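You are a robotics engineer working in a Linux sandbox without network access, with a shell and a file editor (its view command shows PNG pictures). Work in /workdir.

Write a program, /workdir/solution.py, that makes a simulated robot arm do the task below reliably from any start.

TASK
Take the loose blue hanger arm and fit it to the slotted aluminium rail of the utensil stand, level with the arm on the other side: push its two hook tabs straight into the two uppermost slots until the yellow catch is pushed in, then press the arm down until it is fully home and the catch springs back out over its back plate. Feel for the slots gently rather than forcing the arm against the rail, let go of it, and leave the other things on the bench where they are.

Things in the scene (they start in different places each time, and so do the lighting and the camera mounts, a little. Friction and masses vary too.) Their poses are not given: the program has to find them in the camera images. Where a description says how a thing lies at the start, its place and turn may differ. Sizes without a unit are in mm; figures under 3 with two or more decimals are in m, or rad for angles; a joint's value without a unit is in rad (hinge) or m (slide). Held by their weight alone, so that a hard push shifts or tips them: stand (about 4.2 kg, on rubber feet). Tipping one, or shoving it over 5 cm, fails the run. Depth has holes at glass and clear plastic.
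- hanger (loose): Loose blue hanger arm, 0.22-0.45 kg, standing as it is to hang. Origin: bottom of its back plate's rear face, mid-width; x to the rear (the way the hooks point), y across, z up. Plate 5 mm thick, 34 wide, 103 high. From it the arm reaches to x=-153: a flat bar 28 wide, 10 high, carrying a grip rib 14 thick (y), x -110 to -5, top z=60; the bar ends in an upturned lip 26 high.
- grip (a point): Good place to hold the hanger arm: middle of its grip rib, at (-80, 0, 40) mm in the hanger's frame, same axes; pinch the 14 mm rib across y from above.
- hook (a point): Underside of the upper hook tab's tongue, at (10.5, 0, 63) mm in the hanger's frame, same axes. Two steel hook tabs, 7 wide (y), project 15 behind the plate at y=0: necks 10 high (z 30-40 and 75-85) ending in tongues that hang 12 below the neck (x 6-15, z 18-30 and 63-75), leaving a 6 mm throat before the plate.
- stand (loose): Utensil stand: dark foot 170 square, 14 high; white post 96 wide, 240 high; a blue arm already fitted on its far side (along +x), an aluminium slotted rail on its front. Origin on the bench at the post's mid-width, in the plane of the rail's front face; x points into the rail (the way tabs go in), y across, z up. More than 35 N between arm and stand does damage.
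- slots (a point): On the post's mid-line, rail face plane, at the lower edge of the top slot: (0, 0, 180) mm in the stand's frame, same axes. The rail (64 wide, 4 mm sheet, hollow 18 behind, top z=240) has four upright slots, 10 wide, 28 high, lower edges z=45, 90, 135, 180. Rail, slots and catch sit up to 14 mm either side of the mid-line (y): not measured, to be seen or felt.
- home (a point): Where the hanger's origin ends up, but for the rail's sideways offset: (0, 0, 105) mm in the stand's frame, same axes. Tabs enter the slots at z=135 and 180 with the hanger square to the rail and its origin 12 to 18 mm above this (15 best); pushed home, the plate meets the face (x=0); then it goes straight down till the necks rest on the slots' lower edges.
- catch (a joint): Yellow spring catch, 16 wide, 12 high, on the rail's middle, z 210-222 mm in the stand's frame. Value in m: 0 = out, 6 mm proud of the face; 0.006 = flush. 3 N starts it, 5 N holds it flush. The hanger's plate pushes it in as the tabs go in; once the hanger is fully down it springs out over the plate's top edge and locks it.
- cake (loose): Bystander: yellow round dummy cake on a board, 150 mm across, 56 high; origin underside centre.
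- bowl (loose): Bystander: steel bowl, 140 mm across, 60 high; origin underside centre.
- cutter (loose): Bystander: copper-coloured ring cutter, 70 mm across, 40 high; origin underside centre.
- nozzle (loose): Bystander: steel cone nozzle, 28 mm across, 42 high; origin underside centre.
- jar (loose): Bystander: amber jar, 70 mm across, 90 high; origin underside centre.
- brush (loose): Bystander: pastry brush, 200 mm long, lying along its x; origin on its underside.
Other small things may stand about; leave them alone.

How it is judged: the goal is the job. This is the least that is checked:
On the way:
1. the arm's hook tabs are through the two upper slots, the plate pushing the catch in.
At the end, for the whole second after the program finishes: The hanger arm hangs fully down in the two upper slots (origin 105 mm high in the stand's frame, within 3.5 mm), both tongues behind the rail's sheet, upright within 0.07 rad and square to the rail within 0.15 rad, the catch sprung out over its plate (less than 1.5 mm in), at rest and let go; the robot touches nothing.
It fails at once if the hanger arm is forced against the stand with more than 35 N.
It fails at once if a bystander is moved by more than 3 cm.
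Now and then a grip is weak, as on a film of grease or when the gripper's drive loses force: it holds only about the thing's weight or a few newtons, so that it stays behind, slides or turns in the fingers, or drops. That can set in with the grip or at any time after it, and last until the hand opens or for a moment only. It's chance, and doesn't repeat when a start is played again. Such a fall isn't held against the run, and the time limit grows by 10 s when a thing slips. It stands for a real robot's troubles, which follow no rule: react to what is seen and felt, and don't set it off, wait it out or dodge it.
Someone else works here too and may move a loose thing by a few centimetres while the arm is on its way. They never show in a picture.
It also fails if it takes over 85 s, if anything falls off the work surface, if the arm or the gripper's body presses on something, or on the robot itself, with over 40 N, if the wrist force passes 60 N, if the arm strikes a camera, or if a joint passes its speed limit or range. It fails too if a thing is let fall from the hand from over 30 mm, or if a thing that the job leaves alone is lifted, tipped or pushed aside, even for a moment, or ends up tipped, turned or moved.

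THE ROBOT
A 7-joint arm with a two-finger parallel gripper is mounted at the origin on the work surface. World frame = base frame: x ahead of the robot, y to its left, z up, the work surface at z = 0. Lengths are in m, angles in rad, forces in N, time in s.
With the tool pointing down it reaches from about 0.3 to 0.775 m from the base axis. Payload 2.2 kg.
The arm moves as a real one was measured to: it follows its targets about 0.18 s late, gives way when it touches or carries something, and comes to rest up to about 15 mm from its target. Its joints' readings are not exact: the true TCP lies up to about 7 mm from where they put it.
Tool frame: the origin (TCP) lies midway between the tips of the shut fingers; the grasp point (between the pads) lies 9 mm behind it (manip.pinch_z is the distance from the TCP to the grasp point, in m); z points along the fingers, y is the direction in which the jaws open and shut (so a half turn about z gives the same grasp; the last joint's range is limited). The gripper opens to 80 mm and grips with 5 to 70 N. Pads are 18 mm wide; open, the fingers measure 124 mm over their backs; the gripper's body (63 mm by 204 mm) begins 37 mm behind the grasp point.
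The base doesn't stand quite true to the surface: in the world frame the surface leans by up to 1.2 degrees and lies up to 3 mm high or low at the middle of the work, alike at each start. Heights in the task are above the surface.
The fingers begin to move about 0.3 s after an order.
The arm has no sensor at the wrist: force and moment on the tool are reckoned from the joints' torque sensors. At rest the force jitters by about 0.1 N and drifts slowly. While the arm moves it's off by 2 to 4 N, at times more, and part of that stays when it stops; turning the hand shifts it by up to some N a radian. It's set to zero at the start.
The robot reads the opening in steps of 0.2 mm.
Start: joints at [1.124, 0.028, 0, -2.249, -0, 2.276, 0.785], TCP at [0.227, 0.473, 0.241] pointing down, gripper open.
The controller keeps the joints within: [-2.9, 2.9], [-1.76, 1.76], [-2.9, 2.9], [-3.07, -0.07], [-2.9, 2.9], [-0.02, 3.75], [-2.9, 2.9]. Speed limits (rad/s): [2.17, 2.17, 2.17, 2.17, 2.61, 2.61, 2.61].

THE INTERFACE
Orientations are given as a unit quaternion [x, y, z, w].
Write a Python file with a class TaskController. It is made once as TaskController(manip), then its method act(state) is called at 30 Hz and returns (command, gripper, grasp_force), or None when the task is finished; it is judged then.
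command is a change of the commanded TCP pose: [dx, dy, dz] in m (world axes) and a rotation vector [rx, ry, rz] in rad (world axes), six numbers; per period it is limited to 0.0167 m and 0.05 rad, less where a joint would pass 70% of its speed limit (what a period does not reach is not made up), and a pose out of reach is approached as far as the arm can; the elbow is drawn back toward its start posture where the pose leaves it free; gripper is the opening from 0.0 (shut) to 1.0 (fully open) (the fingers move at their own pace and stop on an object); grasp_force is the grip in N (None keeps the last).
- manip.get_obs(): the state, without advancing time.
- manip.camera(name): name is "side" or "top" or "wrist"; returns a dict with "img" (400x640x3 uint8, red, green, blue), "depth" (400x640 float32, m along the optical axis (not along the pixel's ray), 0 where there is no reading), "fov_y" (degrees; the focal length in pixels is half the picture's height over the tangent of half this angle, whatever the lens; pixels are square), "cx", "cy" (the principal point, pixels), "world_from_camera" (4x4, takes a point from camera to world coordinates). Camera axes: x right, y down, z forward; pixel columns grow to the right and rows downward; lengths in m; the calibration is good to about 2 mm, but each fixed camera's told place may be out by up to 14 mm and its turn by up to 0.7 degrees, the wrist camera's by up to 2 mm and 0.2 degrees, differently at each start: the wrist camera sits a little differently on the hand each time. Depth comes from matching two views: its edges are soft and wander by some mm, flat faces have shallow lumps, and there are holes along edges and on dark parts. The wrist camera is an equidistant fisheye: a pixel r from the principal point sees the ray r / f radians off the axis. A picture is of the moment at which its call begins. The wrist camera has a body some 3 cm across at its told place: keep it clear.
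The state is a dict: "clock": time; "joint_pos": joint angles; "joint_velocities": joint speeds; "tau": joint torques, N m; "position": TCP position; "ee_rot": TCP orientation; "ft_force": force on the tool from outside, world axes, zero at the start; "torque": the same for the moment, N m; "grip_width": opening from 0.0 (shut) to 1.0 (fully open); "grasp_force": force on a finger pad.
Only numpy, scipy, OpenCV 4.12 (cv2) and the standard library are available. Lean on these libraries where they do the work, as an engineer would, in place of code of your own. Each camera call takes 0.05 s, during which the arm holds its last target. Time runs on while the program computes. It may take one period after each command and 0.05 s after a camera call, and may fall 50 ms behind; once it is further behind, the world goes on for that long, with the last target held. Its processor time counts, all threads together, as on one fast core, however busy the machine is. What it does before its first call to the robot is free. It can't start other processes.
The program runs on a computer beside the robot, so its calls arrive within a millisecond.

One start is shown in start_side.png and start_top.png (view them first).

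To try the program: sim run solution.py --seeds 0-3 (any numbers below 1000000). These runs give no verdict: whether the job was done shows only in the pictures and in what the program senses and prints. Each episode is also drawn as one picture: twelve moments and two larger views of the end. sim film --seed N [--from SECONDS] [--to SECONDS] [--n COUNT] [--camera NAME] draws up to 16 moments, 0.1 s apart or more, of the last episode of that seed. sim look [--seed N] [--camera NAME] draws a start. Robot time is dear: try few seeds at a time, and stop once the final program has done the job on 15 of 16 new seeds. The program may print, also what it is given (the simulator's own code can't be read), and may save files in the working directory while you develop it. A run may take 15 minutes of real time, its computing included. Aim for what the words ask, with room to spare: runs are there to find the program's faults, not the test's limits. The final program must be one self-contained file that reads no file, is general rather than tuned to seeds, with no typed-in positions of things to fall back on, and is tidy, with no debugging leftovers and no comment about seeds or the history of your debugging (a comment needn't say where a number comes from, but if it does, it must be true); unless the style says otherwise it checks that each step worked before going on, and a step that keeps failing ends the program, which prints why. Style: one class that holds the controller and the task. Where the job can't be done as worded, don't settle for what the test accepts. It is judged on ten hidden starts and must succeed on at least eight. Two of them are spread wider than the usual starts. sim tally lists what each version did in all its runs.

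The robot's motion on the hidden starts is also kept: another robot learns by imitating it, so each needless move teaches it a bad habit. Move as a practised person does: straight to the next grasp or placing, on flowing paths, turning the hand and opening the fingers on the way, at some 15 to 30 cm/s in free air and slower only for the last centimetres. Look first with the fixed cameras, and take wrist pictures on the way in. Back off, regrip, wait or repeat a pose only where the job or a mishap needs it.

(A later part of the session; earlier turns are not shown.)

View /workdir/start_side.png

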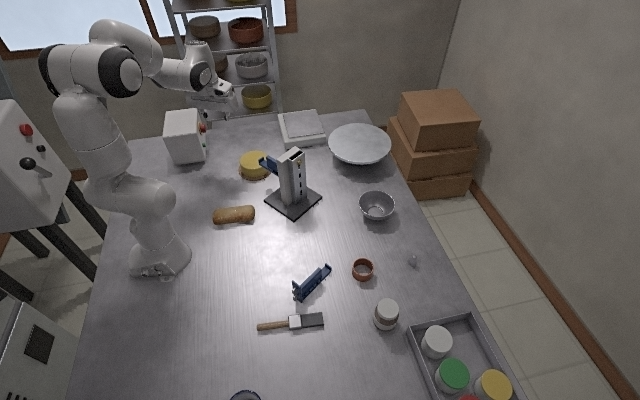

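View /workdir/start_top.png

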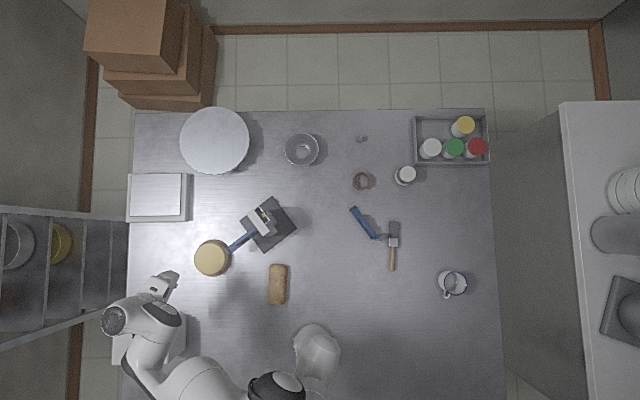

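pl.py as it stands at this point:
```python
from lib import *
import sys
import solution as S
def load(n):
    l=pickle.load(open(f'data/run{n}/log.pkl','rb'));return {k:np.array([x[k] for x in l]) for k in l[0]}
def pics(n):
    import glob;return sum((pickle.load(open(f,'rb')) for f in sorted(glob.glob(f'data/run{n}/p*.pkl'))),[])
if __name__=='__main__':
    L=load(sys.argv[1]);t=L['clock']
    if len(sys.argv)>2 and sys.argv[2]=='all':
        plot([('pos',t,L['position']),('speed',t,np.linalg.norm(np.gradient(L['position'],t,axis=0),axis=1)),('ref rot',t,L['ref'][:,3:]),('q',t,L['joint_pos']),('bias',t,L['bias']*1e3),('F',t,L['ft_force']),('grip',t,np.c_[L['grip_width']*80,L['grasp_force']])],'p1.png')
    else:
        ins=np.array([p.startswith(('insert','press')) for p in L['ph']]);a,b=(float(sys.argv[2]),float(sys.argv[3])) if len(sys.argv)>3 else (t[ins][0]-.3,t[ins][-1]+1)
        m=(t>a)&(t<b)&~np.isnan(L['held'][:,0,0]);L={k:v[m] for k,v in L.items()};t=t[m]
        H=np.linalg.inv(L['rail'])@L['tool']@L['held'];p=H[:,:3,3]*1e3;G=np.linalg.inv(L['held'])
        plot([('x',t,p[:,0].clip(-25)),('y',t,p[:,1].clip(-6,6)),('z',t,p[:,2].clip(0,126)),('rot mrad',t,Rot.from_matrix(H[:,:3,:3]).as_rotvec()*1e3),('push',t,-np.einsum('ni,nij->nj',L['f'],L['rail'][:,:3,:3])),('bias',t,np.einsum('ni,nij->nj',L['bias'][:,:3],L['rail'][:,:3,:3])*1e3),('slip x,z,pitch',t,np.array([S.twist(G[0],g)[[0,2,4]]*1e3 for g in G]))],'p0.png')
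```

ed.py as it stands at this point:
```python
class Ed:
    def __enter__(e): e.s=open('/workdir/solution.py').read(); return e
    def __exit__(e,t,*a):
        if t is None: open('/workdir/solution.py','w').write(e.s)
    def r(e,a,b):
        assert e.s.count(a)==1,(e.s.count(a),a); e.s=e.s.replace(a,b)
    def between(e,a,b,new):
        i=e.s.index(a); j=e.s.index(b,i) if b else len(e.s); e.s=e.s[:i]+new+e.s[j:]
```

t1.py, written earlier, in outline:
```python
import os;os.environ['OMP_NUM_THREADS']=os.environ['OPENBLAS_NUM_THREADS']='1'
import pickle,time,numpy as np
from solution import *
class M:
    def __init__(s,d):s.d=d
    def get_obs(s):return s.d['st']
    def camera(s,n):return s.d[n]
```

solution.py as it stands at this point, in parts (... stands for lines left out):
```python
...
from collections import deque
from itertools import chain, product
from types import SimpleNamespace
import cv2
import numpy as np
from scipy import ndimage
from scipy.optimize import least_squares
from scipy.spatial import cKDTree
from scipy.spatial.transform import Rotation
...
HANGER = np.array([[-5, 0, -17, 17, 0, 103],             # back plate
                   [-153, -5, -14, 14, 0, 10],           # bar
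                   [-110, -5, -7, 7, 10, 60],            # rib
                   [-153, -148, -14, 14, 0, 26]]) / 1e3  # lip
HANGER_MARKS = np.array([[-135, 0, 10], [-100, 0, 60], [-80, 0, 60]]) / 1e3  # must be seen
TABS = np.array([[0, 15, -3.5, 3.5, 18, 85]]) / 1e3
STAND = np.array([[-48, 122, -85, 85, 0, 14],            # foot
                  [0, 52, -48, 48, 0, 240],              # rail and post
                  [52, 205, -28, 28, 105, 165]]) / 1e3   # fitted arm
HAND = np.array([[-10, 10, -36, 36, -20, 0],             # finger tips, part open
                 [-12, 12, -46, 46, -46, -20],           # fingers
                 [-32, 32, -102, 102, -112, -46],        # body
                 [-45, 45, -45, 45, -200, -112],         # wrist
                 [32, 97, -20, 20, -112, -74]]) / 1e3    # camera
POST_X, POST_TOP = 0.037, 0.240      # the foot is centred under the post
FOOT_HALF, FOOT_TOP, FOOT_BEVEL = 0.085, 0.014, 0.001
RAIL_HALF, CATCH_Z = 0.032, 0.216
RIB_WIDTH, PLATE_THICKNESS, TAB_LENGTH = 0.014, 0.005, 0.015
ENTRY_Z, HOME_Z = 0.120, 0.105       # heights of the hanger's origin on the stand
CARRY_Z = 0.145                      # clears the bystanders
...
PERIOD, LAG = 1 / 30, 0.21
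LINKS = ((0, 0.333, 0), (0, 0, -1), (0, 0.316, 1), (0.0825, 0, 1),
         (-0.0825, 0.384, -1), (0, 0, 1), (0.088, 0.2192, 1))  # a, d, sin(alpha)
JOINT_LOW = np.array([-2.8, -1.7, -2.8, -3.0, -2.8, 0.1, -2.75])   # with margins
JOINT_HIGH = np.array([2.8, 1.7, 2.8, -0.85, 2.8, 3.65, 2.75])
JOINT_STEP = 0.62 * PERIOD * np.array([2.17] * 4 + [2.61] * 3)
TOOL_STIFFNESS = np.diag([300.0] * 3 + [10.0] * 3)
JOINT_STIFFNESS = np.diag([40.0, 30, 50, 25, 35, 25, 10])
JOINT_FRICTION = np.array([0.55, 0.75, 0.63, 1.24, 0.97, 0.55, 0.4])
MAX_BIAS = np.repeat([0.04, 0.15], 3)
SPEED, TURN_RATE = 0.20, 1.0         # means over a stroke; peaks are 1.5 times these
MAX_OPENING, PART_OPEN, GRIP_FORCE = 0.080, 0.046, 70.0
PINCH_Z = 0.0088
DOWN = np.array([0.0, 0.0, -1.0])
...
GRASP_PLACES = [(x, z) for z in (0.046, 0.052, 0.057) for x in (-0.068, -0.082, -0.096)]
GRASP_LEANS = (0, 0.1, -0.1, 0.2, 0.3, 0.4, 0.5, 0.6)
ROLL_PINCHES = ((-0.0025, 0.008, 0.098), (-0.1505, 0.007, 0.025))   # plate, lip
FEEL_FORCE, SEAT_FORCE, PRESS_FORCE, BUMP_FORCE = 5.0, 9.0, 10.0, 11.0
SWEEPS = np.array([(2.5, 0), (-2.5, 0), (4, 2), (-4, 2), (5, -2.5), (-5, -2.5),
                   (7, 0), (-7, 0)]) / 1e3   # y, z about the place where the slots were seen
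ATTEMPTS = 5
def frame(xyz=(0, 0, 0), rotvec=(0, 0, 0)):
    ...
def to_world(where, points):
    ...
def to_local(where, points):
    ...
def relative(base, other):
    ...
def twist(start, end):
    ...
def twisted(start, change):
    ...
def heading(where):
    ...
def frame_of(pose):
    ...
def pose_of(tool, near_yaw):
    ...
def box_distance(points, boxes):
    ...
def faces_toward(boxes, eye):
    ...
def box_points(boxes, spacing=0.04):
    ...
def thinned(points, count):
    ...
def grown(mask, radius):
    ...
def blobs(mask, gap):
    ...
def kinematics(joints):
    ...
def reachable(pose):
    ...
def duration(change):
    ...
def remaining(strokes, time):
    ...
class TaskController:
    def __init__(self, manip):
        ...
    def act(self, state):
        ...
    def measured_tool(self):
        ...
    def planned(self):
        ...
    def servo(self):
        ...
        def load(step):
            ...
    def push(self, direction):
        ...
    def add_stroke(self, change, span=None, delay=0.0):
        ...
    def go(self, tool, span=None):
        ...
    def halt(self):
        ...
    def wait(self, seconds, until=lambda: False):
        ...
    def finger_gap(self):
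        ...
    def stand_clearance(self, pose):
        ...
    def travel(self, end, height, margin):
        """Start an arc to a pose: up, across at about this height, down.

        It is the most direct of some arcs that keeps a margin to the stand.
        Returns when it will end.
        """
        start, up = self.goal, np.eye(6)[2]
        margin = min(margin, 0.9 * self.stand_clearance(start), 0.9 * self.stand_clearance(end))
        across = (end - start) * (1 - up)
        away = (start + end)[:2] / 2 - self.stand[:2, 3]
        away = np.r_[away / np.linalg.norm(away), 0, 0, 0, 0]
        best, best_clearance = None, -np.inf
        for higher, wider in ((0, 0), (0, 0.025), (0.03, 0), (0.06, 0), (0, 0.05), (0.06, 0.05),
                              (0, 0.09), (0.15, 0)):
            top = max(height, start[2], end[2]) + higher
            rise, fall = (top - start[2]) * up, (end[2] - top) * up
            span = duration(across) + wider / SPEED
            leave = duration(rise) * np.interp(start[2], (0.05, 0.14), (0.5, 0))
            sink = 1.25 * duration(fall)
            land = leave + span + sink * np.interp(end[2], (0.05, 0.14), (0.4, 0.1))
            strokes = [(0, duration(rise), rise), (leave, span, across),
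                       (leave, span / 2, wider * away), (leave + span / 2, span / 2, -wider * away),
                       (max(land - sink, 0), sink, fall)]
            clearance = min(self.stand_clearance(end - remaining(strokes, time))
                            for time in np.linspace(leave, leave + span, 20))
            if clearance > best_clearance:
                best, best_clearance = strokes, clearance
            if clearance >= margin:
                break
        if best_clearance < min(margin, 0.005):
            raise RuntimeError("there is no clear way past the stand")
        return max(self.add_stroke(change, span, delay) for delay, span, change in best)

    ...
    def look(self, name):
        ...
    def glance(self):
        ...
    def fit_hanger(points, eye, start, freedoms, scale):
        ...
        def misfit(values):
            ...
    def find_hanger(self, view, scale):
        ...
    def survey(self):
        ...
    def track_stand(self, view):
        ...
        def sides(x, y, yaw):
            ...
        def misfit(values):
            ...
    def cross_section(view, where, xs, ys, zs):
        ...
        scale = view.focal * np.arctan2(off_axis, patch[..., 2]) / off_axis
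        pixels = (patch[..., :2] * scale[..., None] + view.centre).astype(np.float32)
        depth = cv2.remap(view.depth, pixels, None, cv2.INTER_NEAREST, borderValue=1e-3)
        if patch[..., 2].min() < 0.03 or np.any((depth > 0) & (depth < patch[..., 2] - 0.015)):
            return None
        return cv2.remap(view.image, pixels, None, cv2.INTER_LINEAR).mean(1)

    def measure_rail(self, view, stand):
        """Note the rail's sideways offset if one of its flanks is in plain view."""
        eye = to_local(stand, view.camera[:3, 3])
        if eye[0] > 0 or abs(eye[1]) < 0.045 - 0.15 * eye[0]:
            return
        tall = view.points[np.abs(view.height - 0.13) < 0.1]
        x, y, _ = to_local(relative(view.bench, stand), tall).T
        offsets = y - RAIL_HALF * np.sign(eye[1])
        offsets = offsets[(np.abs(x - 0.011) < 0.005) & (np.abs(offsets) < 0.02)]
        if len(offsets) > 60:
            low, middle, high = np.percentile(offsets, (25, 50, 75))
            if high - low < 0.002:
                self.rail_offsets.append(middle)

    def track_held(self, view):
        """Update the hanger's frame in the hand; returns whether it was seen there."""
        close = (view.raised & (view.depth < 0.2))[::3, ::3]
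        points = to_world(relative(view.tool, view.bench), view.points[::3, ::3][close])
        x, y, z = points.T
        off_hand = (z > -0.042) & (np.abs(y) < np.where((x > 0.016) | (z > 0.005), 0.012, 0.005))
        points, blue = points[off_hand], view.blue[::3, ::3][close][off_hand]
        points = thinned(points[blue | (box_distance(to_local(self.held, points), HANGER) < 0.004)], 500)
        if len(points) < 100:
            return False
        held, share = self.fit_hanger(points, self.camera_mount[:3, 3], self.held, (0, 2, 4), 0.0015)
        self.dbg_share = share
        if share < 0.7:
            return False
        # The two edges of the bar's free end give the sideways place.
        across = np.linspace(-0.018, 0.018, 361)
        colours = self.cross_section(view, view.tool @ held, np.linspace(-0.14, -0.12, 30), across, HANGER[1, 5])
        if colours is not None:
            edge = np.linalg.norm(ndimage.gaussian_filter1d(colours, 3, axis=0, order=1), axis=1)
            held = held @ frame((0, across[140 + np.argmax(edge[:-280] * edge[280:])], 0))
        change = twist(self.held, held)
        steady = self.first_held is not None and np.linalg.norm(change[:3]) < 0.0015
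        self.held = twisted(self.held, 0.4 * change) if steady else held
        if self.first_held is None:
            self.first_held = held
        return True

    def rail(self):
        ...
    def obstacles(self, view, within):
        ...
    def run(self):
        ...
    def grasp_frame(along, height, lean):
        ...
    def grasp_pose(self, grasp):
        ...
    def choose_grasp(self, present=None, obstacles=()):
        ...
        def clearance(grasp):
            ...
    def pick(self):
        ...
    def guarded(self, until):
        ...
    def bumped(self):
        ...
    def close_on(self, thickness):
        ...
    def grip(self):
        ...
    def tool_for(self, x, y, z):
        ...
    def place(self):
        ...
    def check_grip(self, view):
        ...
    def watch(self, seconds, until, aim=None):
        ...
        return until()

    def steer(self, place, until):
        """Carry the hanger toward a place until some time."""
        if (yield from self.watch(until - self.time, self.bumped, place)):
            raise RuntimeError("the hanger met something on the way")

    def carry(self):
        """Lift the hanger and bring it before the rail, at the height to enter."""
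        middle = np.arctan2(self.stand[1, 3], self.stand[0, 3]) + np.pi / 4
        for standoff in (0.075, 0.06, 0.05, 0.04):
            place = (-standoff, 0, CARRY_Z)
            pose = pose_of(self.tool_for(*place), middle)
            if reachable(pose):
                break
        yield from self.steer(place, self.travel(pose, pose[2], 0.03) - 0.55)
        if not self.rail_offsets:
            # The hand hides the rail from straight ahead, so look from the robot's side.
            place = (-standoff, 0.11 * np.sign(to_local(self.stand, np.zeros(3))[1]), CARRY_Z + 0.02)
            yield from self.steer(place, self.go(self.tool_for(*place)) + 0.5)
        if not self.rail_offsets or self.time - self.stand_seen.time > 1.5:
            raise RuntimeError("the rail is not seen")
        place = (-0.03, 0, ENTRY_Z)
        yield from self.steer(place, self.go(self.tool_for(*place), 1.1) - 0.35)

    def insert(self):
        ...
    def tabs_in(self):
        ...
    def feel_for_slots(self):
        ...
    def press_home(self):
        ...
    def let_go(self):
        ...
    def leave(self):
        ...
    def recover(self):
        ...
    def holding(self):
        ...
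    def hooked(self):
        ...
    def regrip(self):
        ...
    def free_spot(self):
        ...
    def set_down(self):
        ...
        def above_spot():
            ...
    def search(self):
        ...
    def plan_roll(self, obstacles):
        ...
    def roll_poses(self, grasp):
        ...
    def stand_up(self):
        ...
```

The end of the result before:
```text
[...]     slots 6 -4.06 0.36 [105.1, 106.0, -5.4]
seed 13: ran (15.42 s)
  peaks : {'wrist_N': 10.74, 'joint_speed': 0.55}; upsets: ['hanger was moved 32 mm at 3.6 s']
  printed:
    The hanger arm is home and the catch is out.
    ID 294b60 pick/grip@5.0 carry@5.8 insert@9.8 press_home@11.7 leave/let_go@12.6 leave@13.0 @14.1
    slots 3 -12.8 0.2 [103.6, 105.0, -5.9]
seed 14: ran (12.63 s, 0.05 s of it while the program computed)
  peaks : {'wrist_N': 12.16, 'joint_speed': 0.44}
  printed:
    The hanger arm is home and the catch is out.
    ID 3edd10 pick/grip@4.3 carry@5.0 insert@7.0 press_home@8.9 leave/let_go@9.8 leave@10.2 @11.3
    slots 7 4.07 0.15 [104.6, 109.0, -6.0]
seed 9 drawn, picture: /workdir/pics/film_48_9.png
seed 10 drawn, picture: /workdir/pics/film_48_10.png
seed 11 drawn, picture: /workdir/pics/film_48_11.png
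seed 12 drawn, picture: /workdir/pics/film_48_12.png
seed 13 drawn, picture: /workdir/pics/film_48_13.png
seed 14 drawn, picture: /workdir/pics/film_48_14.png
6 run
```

```bash
cd /workdir; cat > sm.py <<'E'
from pl import *
np.set_printoptions(suppress=True,linewidth=170,precision=1)
ims=[];hp=S.box_points(S.HAND);gp=S.box_points(np.r_[S.HANGER,S.TABS])
for n in sys.argv[1:]:
    L=load(n);t=L['clock'];H=np.linalg.inv(L['rail'])@L['tool']@L['held'];p=H[:,:3,3]*1e3
    ins=np.array([x.startswith('insert') for x in L['ph']]);k=np.where(ins&(p[:,0]>-15.7))[0]
    v=np.linalg.norm(np.gradient(L['position'],t,axis=0),axis=1)
    cl=min(S.box_distance(S.to_world(np.linalg.inv(L['rail'][-1])@T,hp),S.STAND).min() for T,ph in zip(L['tool'],L['ph']) if ph.startswith(('pick','carry')))
    cg=min(S.box_distance(S.to_world(h,gp),S.STAND).min() for h,ph in zip(H,L['ph']) if ph=='carry')
    if len(k):
        k=k[0];print(n,'entry yz',p[k,1:],'rot',Rot.from_matrix(H[k,:3,:3]).as_rotvec()*1e3,'t_thru %.2f'%(t[np.where(ins&(p[:,0]>-11))[0][0]]-t[k]),'vmax %.2f'%v.max(),'clear %.0f %.0f'%(cl*1e3,cg*1e3),'q7 %.2f q4 %.2f'%(abs(L['joint_pos'][:,6]).max(),L['joint_pos'][:,3].max()),'grasp',np.linalg.inv(L['held'][k])[[0,2],3]*1e3,'lean %.2f'%L['ref'][k,4])
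    im=np.full((380,470,3),255,'u1');X=lambda P:np.c_[(.5-P[:,1])*560,(.8-P[:,0])*560].astype('i4')
    for b in S.STAND: cv2.polylines(im,[X(S.to_world(L['rail'][-1],np.array([[b[i],b[j],0] for i,j in((0,2),(1,2),(1,3),(0,3))])))],1,(0,0,0))
    for q,z in zip(X(L['position']),L['position'][:,2]): cv2.circle(im,tuple(q.tolist()),2,cv2.applyColorMap(np.uint8([[min(z/.33,1)*255]]),cv2.COLORMAP_TURBO)[0,0].tolist(),-1)
    ims.append(cv2.putText(im,n,(5,20),0,.7,(0,0,0),2))
sheet(ims,'m.png',4,1)
E
python3 sm.py $(seq 3 14); cp m.png m2.png; python3 t3.py 13 11| cut -c1-170
```

View /workdir/m2.png

```text
3 entry yz [ -0.3 119.8] rot [-0.5 -0.1 -1.1] t_thru 0.17 vmax 0.30 clear 71 38 q7 1.87 q4 -1.58 grasp [-70.3  34. ] lean -0.01
4 entry yz [ -0.2 120.4] rot [-0.6  1.  -0.9] t_thru 0.17 vmax 0.29 clear 62 37 q7 2.03 q4 -2.04 grasp [-68.2  33.2] lean -0.01
5 entry yz [  1.2 119. ] rot [ 5.  10.2  3.6] t_thru 1.73 vmax 0.31 clear 69 38 q7 1.95 q4 -1.94 grasp [-68.6  38.8] lean -0.01
6 entry yz [ -0.3 120.2] rot [-0.3 -0.1 -0. ] t_thru 0.17 vmax 0.29 clear 48 36 q7 2.36 q4 -2.21 grasp [-64.9  32.4] lean -0.01
7 entry yz [ -0.4 119.4] rot [1.8 2.3 0.9] t_thru 0.20 vmax 0.30 clear 36 42 q7 1.74 q4 -1.20 grasp [-65.4  33.5] lean -0.01
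8 entry yz [ -0.1 119.7] rot [-2.2 -1.2  1.5] t_thru 0.17 vmax 0.30 clear 59 42 q7 2.76 q4 -1.70 grasp [-64.7  35.5] lean 0.20
9 entry yz [  0.5 119.9] rot [-0.1  0.5 -2.2] t_thru 0.13 vmax 0.29 clear 50 39 q7 1.88 q4 -1.95 grasp [-68.3  34.3] lean -0.01
10 entry yz [  0.5 119.9] rot [-0.7 -0.8 -1.6] t_thru 0.20 vmax 0.30 clear 52 39 q7 2.64 q4 -1.11 grasp [-64.5  37.3] lean -0.01
11 entry yz [  0.2 119.5] rot [ 0.9  1.2 -1.9] t_thru 0.20 vmax 0.32 clear 59 38 q7 1.53 q4 -1.69 grasp [-66.8  35.7] lean -0.02
12 entry yz [ -0.4 120.2] rot [-1.1 -0.5  1.4] t_thru 0.17 vmax 0.31 clear 79 37 q7 2.30 q4 -1.47 grasp [-68.6  36.6] lean -0.01
13 entry yz [ -1.5 121.1] rot [ 1.4  0.8 -0. ] t_thru 0.13 vmax 0.32 clear 85 37 q7 1.85 q4 -1.66 grasp [-68.2  49.7] lean -0.01
14 entry yz [ -0.1 119.3] rot [ 0.9  0.9 -1. ] t_thru 0.17 vmax 0.31 clear 23 40 q7 1.46 q4 -1.67 grasp [-72.2  35.3] lean -0.01
0.0  [601.05 130.64  14.19 124.8 ] v [-0. -0. -0.] eye [0.54 0.03 0.32] [] side 1 [15.64 -1.97   nan] 0.0
0.6 pick [602.28 129.4   14.89 124.73] v [-0.1  -0.    0.17] eye [0.52 0.03 0.35] [] side 7 [14.83 -1.65   nan] 0.0
1.18 pick [602.8  128.61  15.31 124.94] v [-0.22  0.01 -0.02] eye [0.42 0.03 0.37] [] side 7 [15.91 -2.21   nan] 0.0
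1.77 pick [603.72 124.04  14.39 124.68] v [-0.28  0.02 -0.  ] eye [0.27 0.04 0.38] [] side 13 [16.   -0.94   nan] 0.0
2.35 pick [603.26 120.25  11.54 124.66] v [-0.32 -0.01 -0.01] eye [0.1  0.04 0.39] [] side 77 [-11.97   0.45  -9.17] 0.0
2.6 pick [602.61 118.09   9.85 124.68] v [-0.27 -0.   -0.01] eye [0.03 0.04 0.39] [] side 396 [-12.09   0.03  -4.08] 0.0
2.85 pick [601.47 117.33   8.1  124.71] v [-0.26  0.    0.  ] eye [-0.04  0.04  0.39] [] side 336 [-11.81   0.58    nan] 0.0
3.1 pick [600.46 115.67   6.48 124.54] v [-0.23 -0.01 -0.01] eye [-0.11  0.04  0.39] [] side 232 [-12.06  -0.45    nan] 0.0
3.35 pick [599.8  115.11   5.1  125.1 ] v [-0.19 -0.01 -0.09] eye [-0.16  0.04  0.38] [] side 200 [-12.08  -0.66    nan] 0.0
3.6 pick [599.05 115.36   4.01 124.73] v [-0.15 -0.03 -0.21] eye [-0.2   0.03  0.34] [] side 137 [-11.84  -0.68    nan] 0.0
3.85 pick [598.24 116.43   3.29 124.72] v [-0.1  -0.02 -0.25] eye [-0.24  0.02  0.29] [] side 74 [-11.92  -0.59    nan] 0.0
4.1 pick [597.76 117.93   2.79 124.91] v [-0.03  0.01 -0.22] eye [-0.25  0.02  0.23] [] side 4 [-12.39    nan    nan] 0.0
4.35 none
4.7 none
5.75 none
5.97 none
6.25 none
6.53 carry [598.1  117.31   2.22 124.82] v [ 0.03 -0.01  0.26] eye [-0.27  0.07  0.25] [] side 21 [-11.23    nan    nan] 0.0
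6.82 carry [597.74 116.46   2.66 124.99] v [ 0.09 -0.1   0.03] eye [-0.27  0.06  0.29] [] side 86 [-12.07  -0.81    nan] 0.0
7.13 carry [598.03 117.1    3.6  124.98] v [ 0.08 -0.1  -0.01] eye [-0.26  0.03  0.28] [] side 136 [-12.3   -1.33    nan] 0.0
7.45 carry [598.5  118.46   4.31 125.03] v [ 0.06 -0.12  0.  ] eye [-0.26  0.02  0.28] [] side 129 [-11.89   0.1     nan] 0.0
7.87 carry [599.02 119.17   5.32 124.79] v [ 0.1  -0.07  0.  ] eye [-0.25  0.    0.28] [] side 4 [11.38  3.54   nan] 0.0
8.15 carry [599.07 119.35   5.82 125.01] v [0.04 0.13 0.04] eye [-0.23  0.03  0.29] [] side 45 [-12.34    nan    nan] 0.0
8.43 carry [597.96 119.4    5.72 124.81] v [0.02 0.19 0.05] eye [-0.23  0.09  0.3 ] [] side 29 [ 4.79 -1.37   nan] 0.0
Traceback (most recent call last):
  File "/workdir/t3.py", line 16, in <module>
    print(round(p['tag'][0],2),p['tag'][1][:6],f(c.stand)[:4],'v',V[i]@c.stand[:3,:3],'eye',e,np.array([o[0]*1e3 for o in c.rail_offsets]),'side',len(a),np.round([np.median(a[:,1])*1e3-32*s,np.median(b[:,1])*1e3-48*s,y[:,1].mean()*1e3],2),np.linalg.norm(twist(v.tool,L['tool'][i])[:3]*1e3).round(1))
                                                                                                        ~^^^
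IndexError: invalid index to scalar variable.
```

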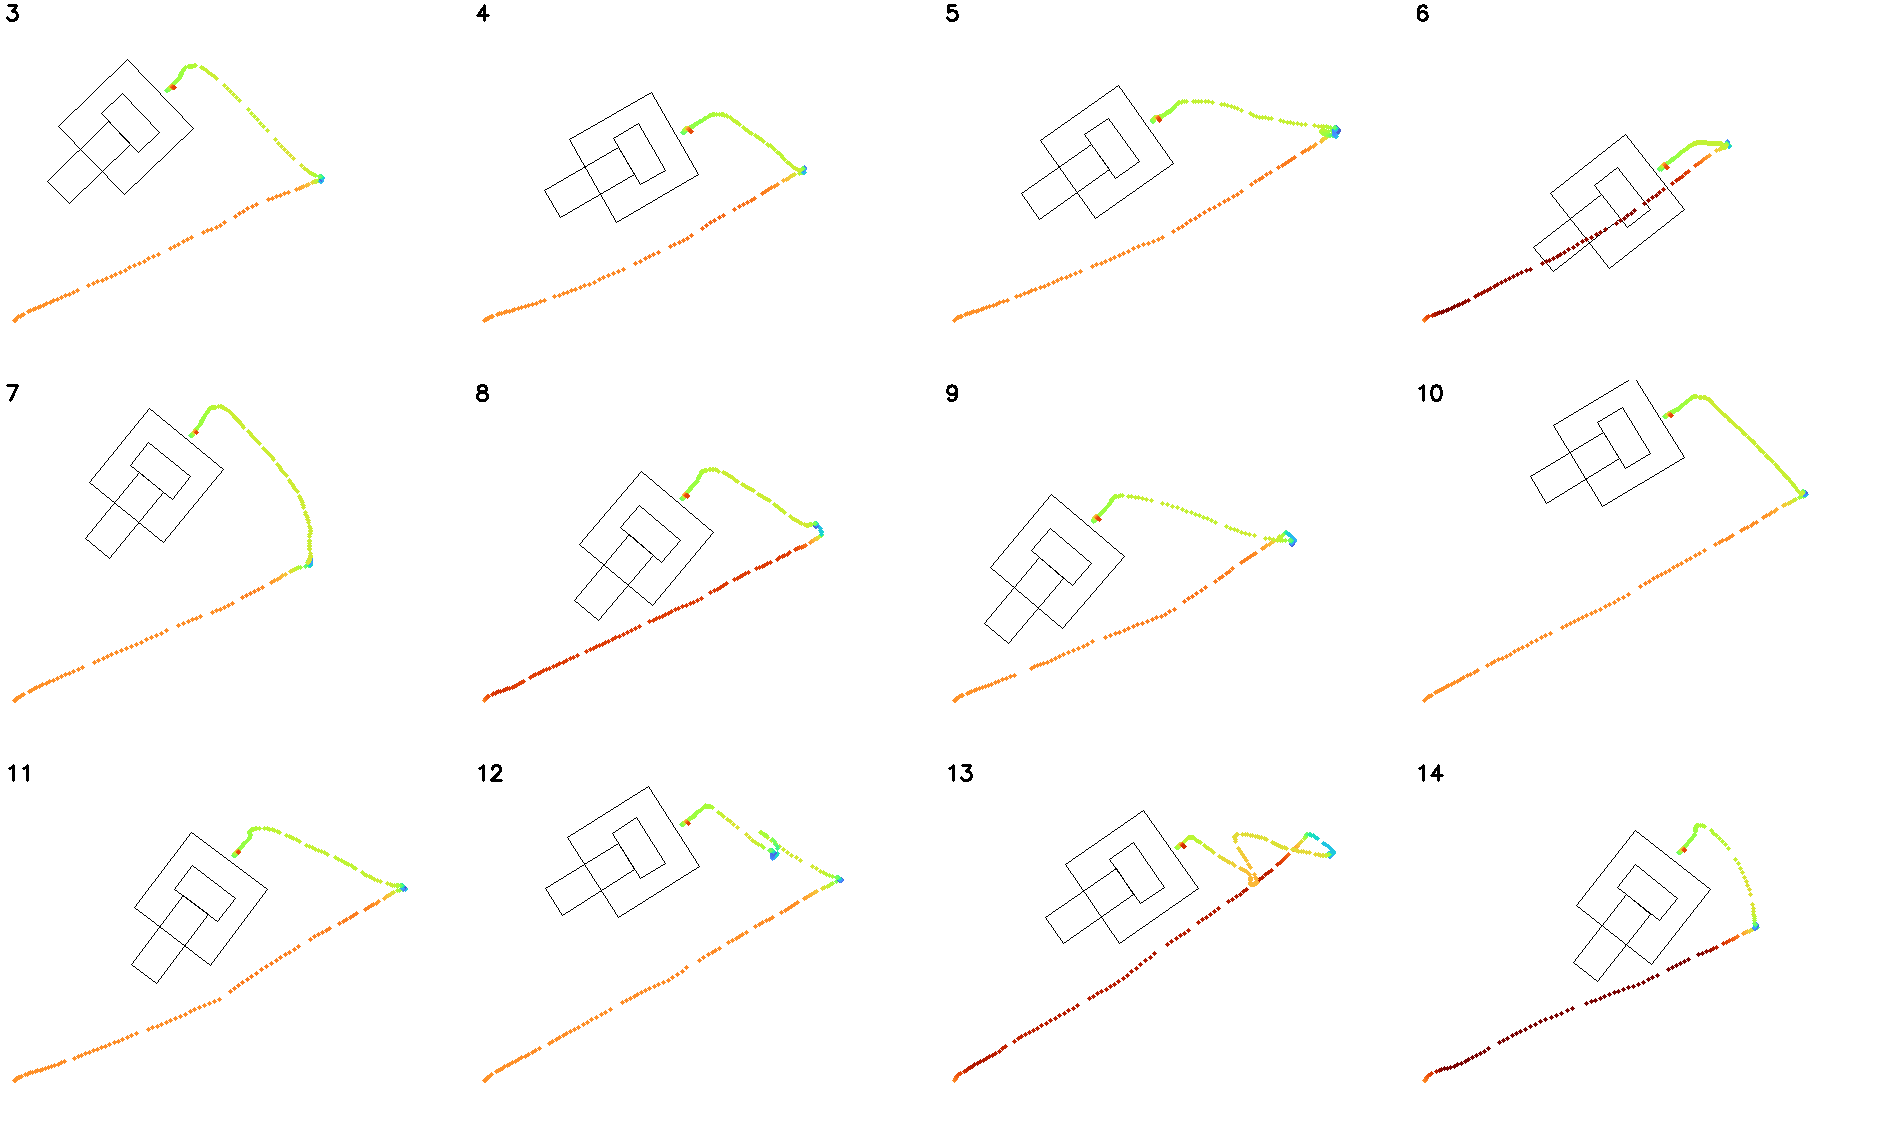

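```bash
cd /workdir; python3 - <<'E'
from ed import Ed
with Ed() as e:
    e.between("    def measure_rail(","    def track_held",'''    def measure_rail(self, view, stand):
        """Note the rail's sideways offset if one of its flanks is in view."""
        eye = to_local(stand, view.camera[:3, 3])
        tall = view.points[np.abs(view.height - 0.13) < 0.1]
        x, y, z = to_local(relative(view.bench, stand), tall).T
        for side in (1, -1):
            flank = (np.abs(x - 0.011) < 0.005) & (np.abs(y - side * RAIL_HALF) < 0.02)
            if eye[0] < 0.01 and flank.sum() > 60 and z[flank].std() > 0.006:
                low, middle, high = np.percentile(y[flank], (25, 50, 75))
                if high - low < 0.002 and side * (eye[1] - middle) > 0.06 * eye[0]:
                    self.rail_offsets.append(middle - side * RAIL_HALF)

''')
    e.between("        yield from self.steer(place, self.travel(pose","        place = (-0.03, 0, ENTRY_Z)",'''        arrival = self.travel(pose, pose[2], 0.03)
        yield from self.steer(place, arrival - 0.55)
        yield from self.watch(1.0, self.rail_known, place)
        if not self.rail_known():
            # The hand hides the rail from straight ahead, so look from the robot's side.
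            side = np.sign(to_local(self.stand, np.zeros(3))[1])
            place = (-standoff, 0.11 * side, CARRY_Z + 0.02)
            yield from self.steer(place, self.go(self.tool_for(*place)) + 0.3)
        if not self.rail_known():
            raise RuntimeError("the rail is not seen")
''')
    e.r("    def carry(self):",'''    def rail_known(self):
        return bool(self.rail_offsets) and self.time - self.stand_seen.time < 0.6

    def carry(self):''')
    e.r("min(margin, 0.9 * self.stand_clearance(start), 0.9 * self.stand_clearance(end))","min(margin, min(map(self.stand_clearance, (start, end))) - 0.003)")
E
cat > t5.py <<'E'
from t1 import *
from pl import load,pics
import sys
for n in sys.argv[1:]:
    L=load(n);P=pics(n);m=M(dict(st={k:v[0] for k,v in L.items()},top=P[0],side=P[1]));c=TaskController(m);c.survey();s=''
    for p in P[:-1]:
        if p['name']=='wrist': m.d['wrist']=p;v=c.look('wrist');c.track_stand(v);s+=(p['tag'][1]+' ')[0] if c.stand_seen is v else '.'
    print(n,s,np.round(np.array(c.rail_offsets)*1e3,1))
E
python3 t5.py $(seq 3 14); ./dev.sh 15-17 x_drop.py
```

```text
3  pppppppppp....ccccccciiiipppp [-12.2 -11.4 -11.  -11.2 -11.7]
4  pppppppp........cccccccciiiipppp [2.6 2.9 3.1]
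5  ppppppppp.....c....ccccccciiiiiiiiipppp [-12.1 -11.8 -11.7 -12.  -12.5 -12.8]
6  ppppppppppp..cccccccccccccccccciiiipppp [13.8 13.9 14.2 13.9 13.8 14.2 13.7]
7  ppppppppp....ccc...cccccccciiiipppp [ -9.2  -9.7 -10.1 -10.2]
8  ppppppppppppppp.cccccccccciiiipppp [10.4 10.7 10.6 10.1 10.  10.1 10.5  9.9 10.2 10.2 10.1 10.6 10.6 10.2 10.5]
9  ppppppppp.....cccccciiiipppp [6.7 6.2 6.  6.5 6.6 6.4]
10 .ppppppppppp...ccccc..ccccccccciiiipppp [0.8 0.3 0.3 0.1 0.  0.5 1.1]
11  pppppp.........ccccccciiiipppp [-8.1 -8.  -8.3]
12  pp.pppppp.................cccciiiipppp [-4.4 -3.7 -4.5 -3.5 -4.  -4.3]
13  ppppppppppp.....cccccccccccciiiipppp [-11.8 -12.1 -12.1 -11.8 -11.9 -12.1 -12.3 -11.9 -12.5 -12.8 -13. ]
14  pppppppppppccccccciiiipppp [4.1 4.3 4.  3.9 3.8 3.9 4.2 4.1]
seed 15: ran (22.51 s, 0.11 s of it while the program computed)
  peaks : {'wrist_N': 11.58, 'joint_speed': 0.55}
  printed:
    Attempt 1 ended at 10.7 s: TEST drop.
    The hanger arm is home and the catch is out.
    ID 51f486 pick/grip@4.5 carry@5.2 recover/search@10.7 pick@11.4 pick/grip@13.0 carry/carry@13.7 insert@16.9 press_home@18.8 leave/let_go@19.6 leave@20.1 @21.2
    slots 3 2.06 0.29 [104.1, 112.0, -6.3]
seed 16: ran (23.55 s, 0.07 s of it while the program computed)
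  peaks : {'wrist_N': 10.08, 'joint_speed': 0.53}; upsets: ['hanger was moved 20 mm at 3.3 s']
  printed:
    Attempt 1 ended at 10.9 s: TEST drop.
    The hanger arm is home and the catch is out.
    ID cca051 pick/grip@4.6 carry@5.3 recover/search@10.9 pick@11.6 pick/grip@13.0 carry/carry@13.7 insert@17.9 press_home@19.7 leave/let_go@20.7 leave@21.2 @22.2
    slots 3 3.18 0.19 [104.2, 104.0, -6.6]
seed 17: ran (20.92 s, 0.13 s of it while the program computed)
  peaks : {'wrist_N': 12.0, 'joint_speed': 0.53}
  printed:
    Attempt 1 ended at 10.7 s: TEST drop.
    The hanger arm is home and the catch is out.
    ID de3dde pick/grip@4.5 carry@5.2 recover/search@10.7 pick@11.4 pick/grip@12.9 carry/carry@13.6 insert@15.3 press_home@17.1 leave/let_go@18.0 leave@18.4 @19.5
    slots 11 -8.15 0.19 [104.0, 109.0, -5.9]
seed 15 drawn, picture: /workdir/pics/film_51_15.png
seed 16 drawn, picture: /workdir/pics/film_51_16.png
seed 17 drawn, picture: /workdir/pics/film_51_17.png
3 run
```

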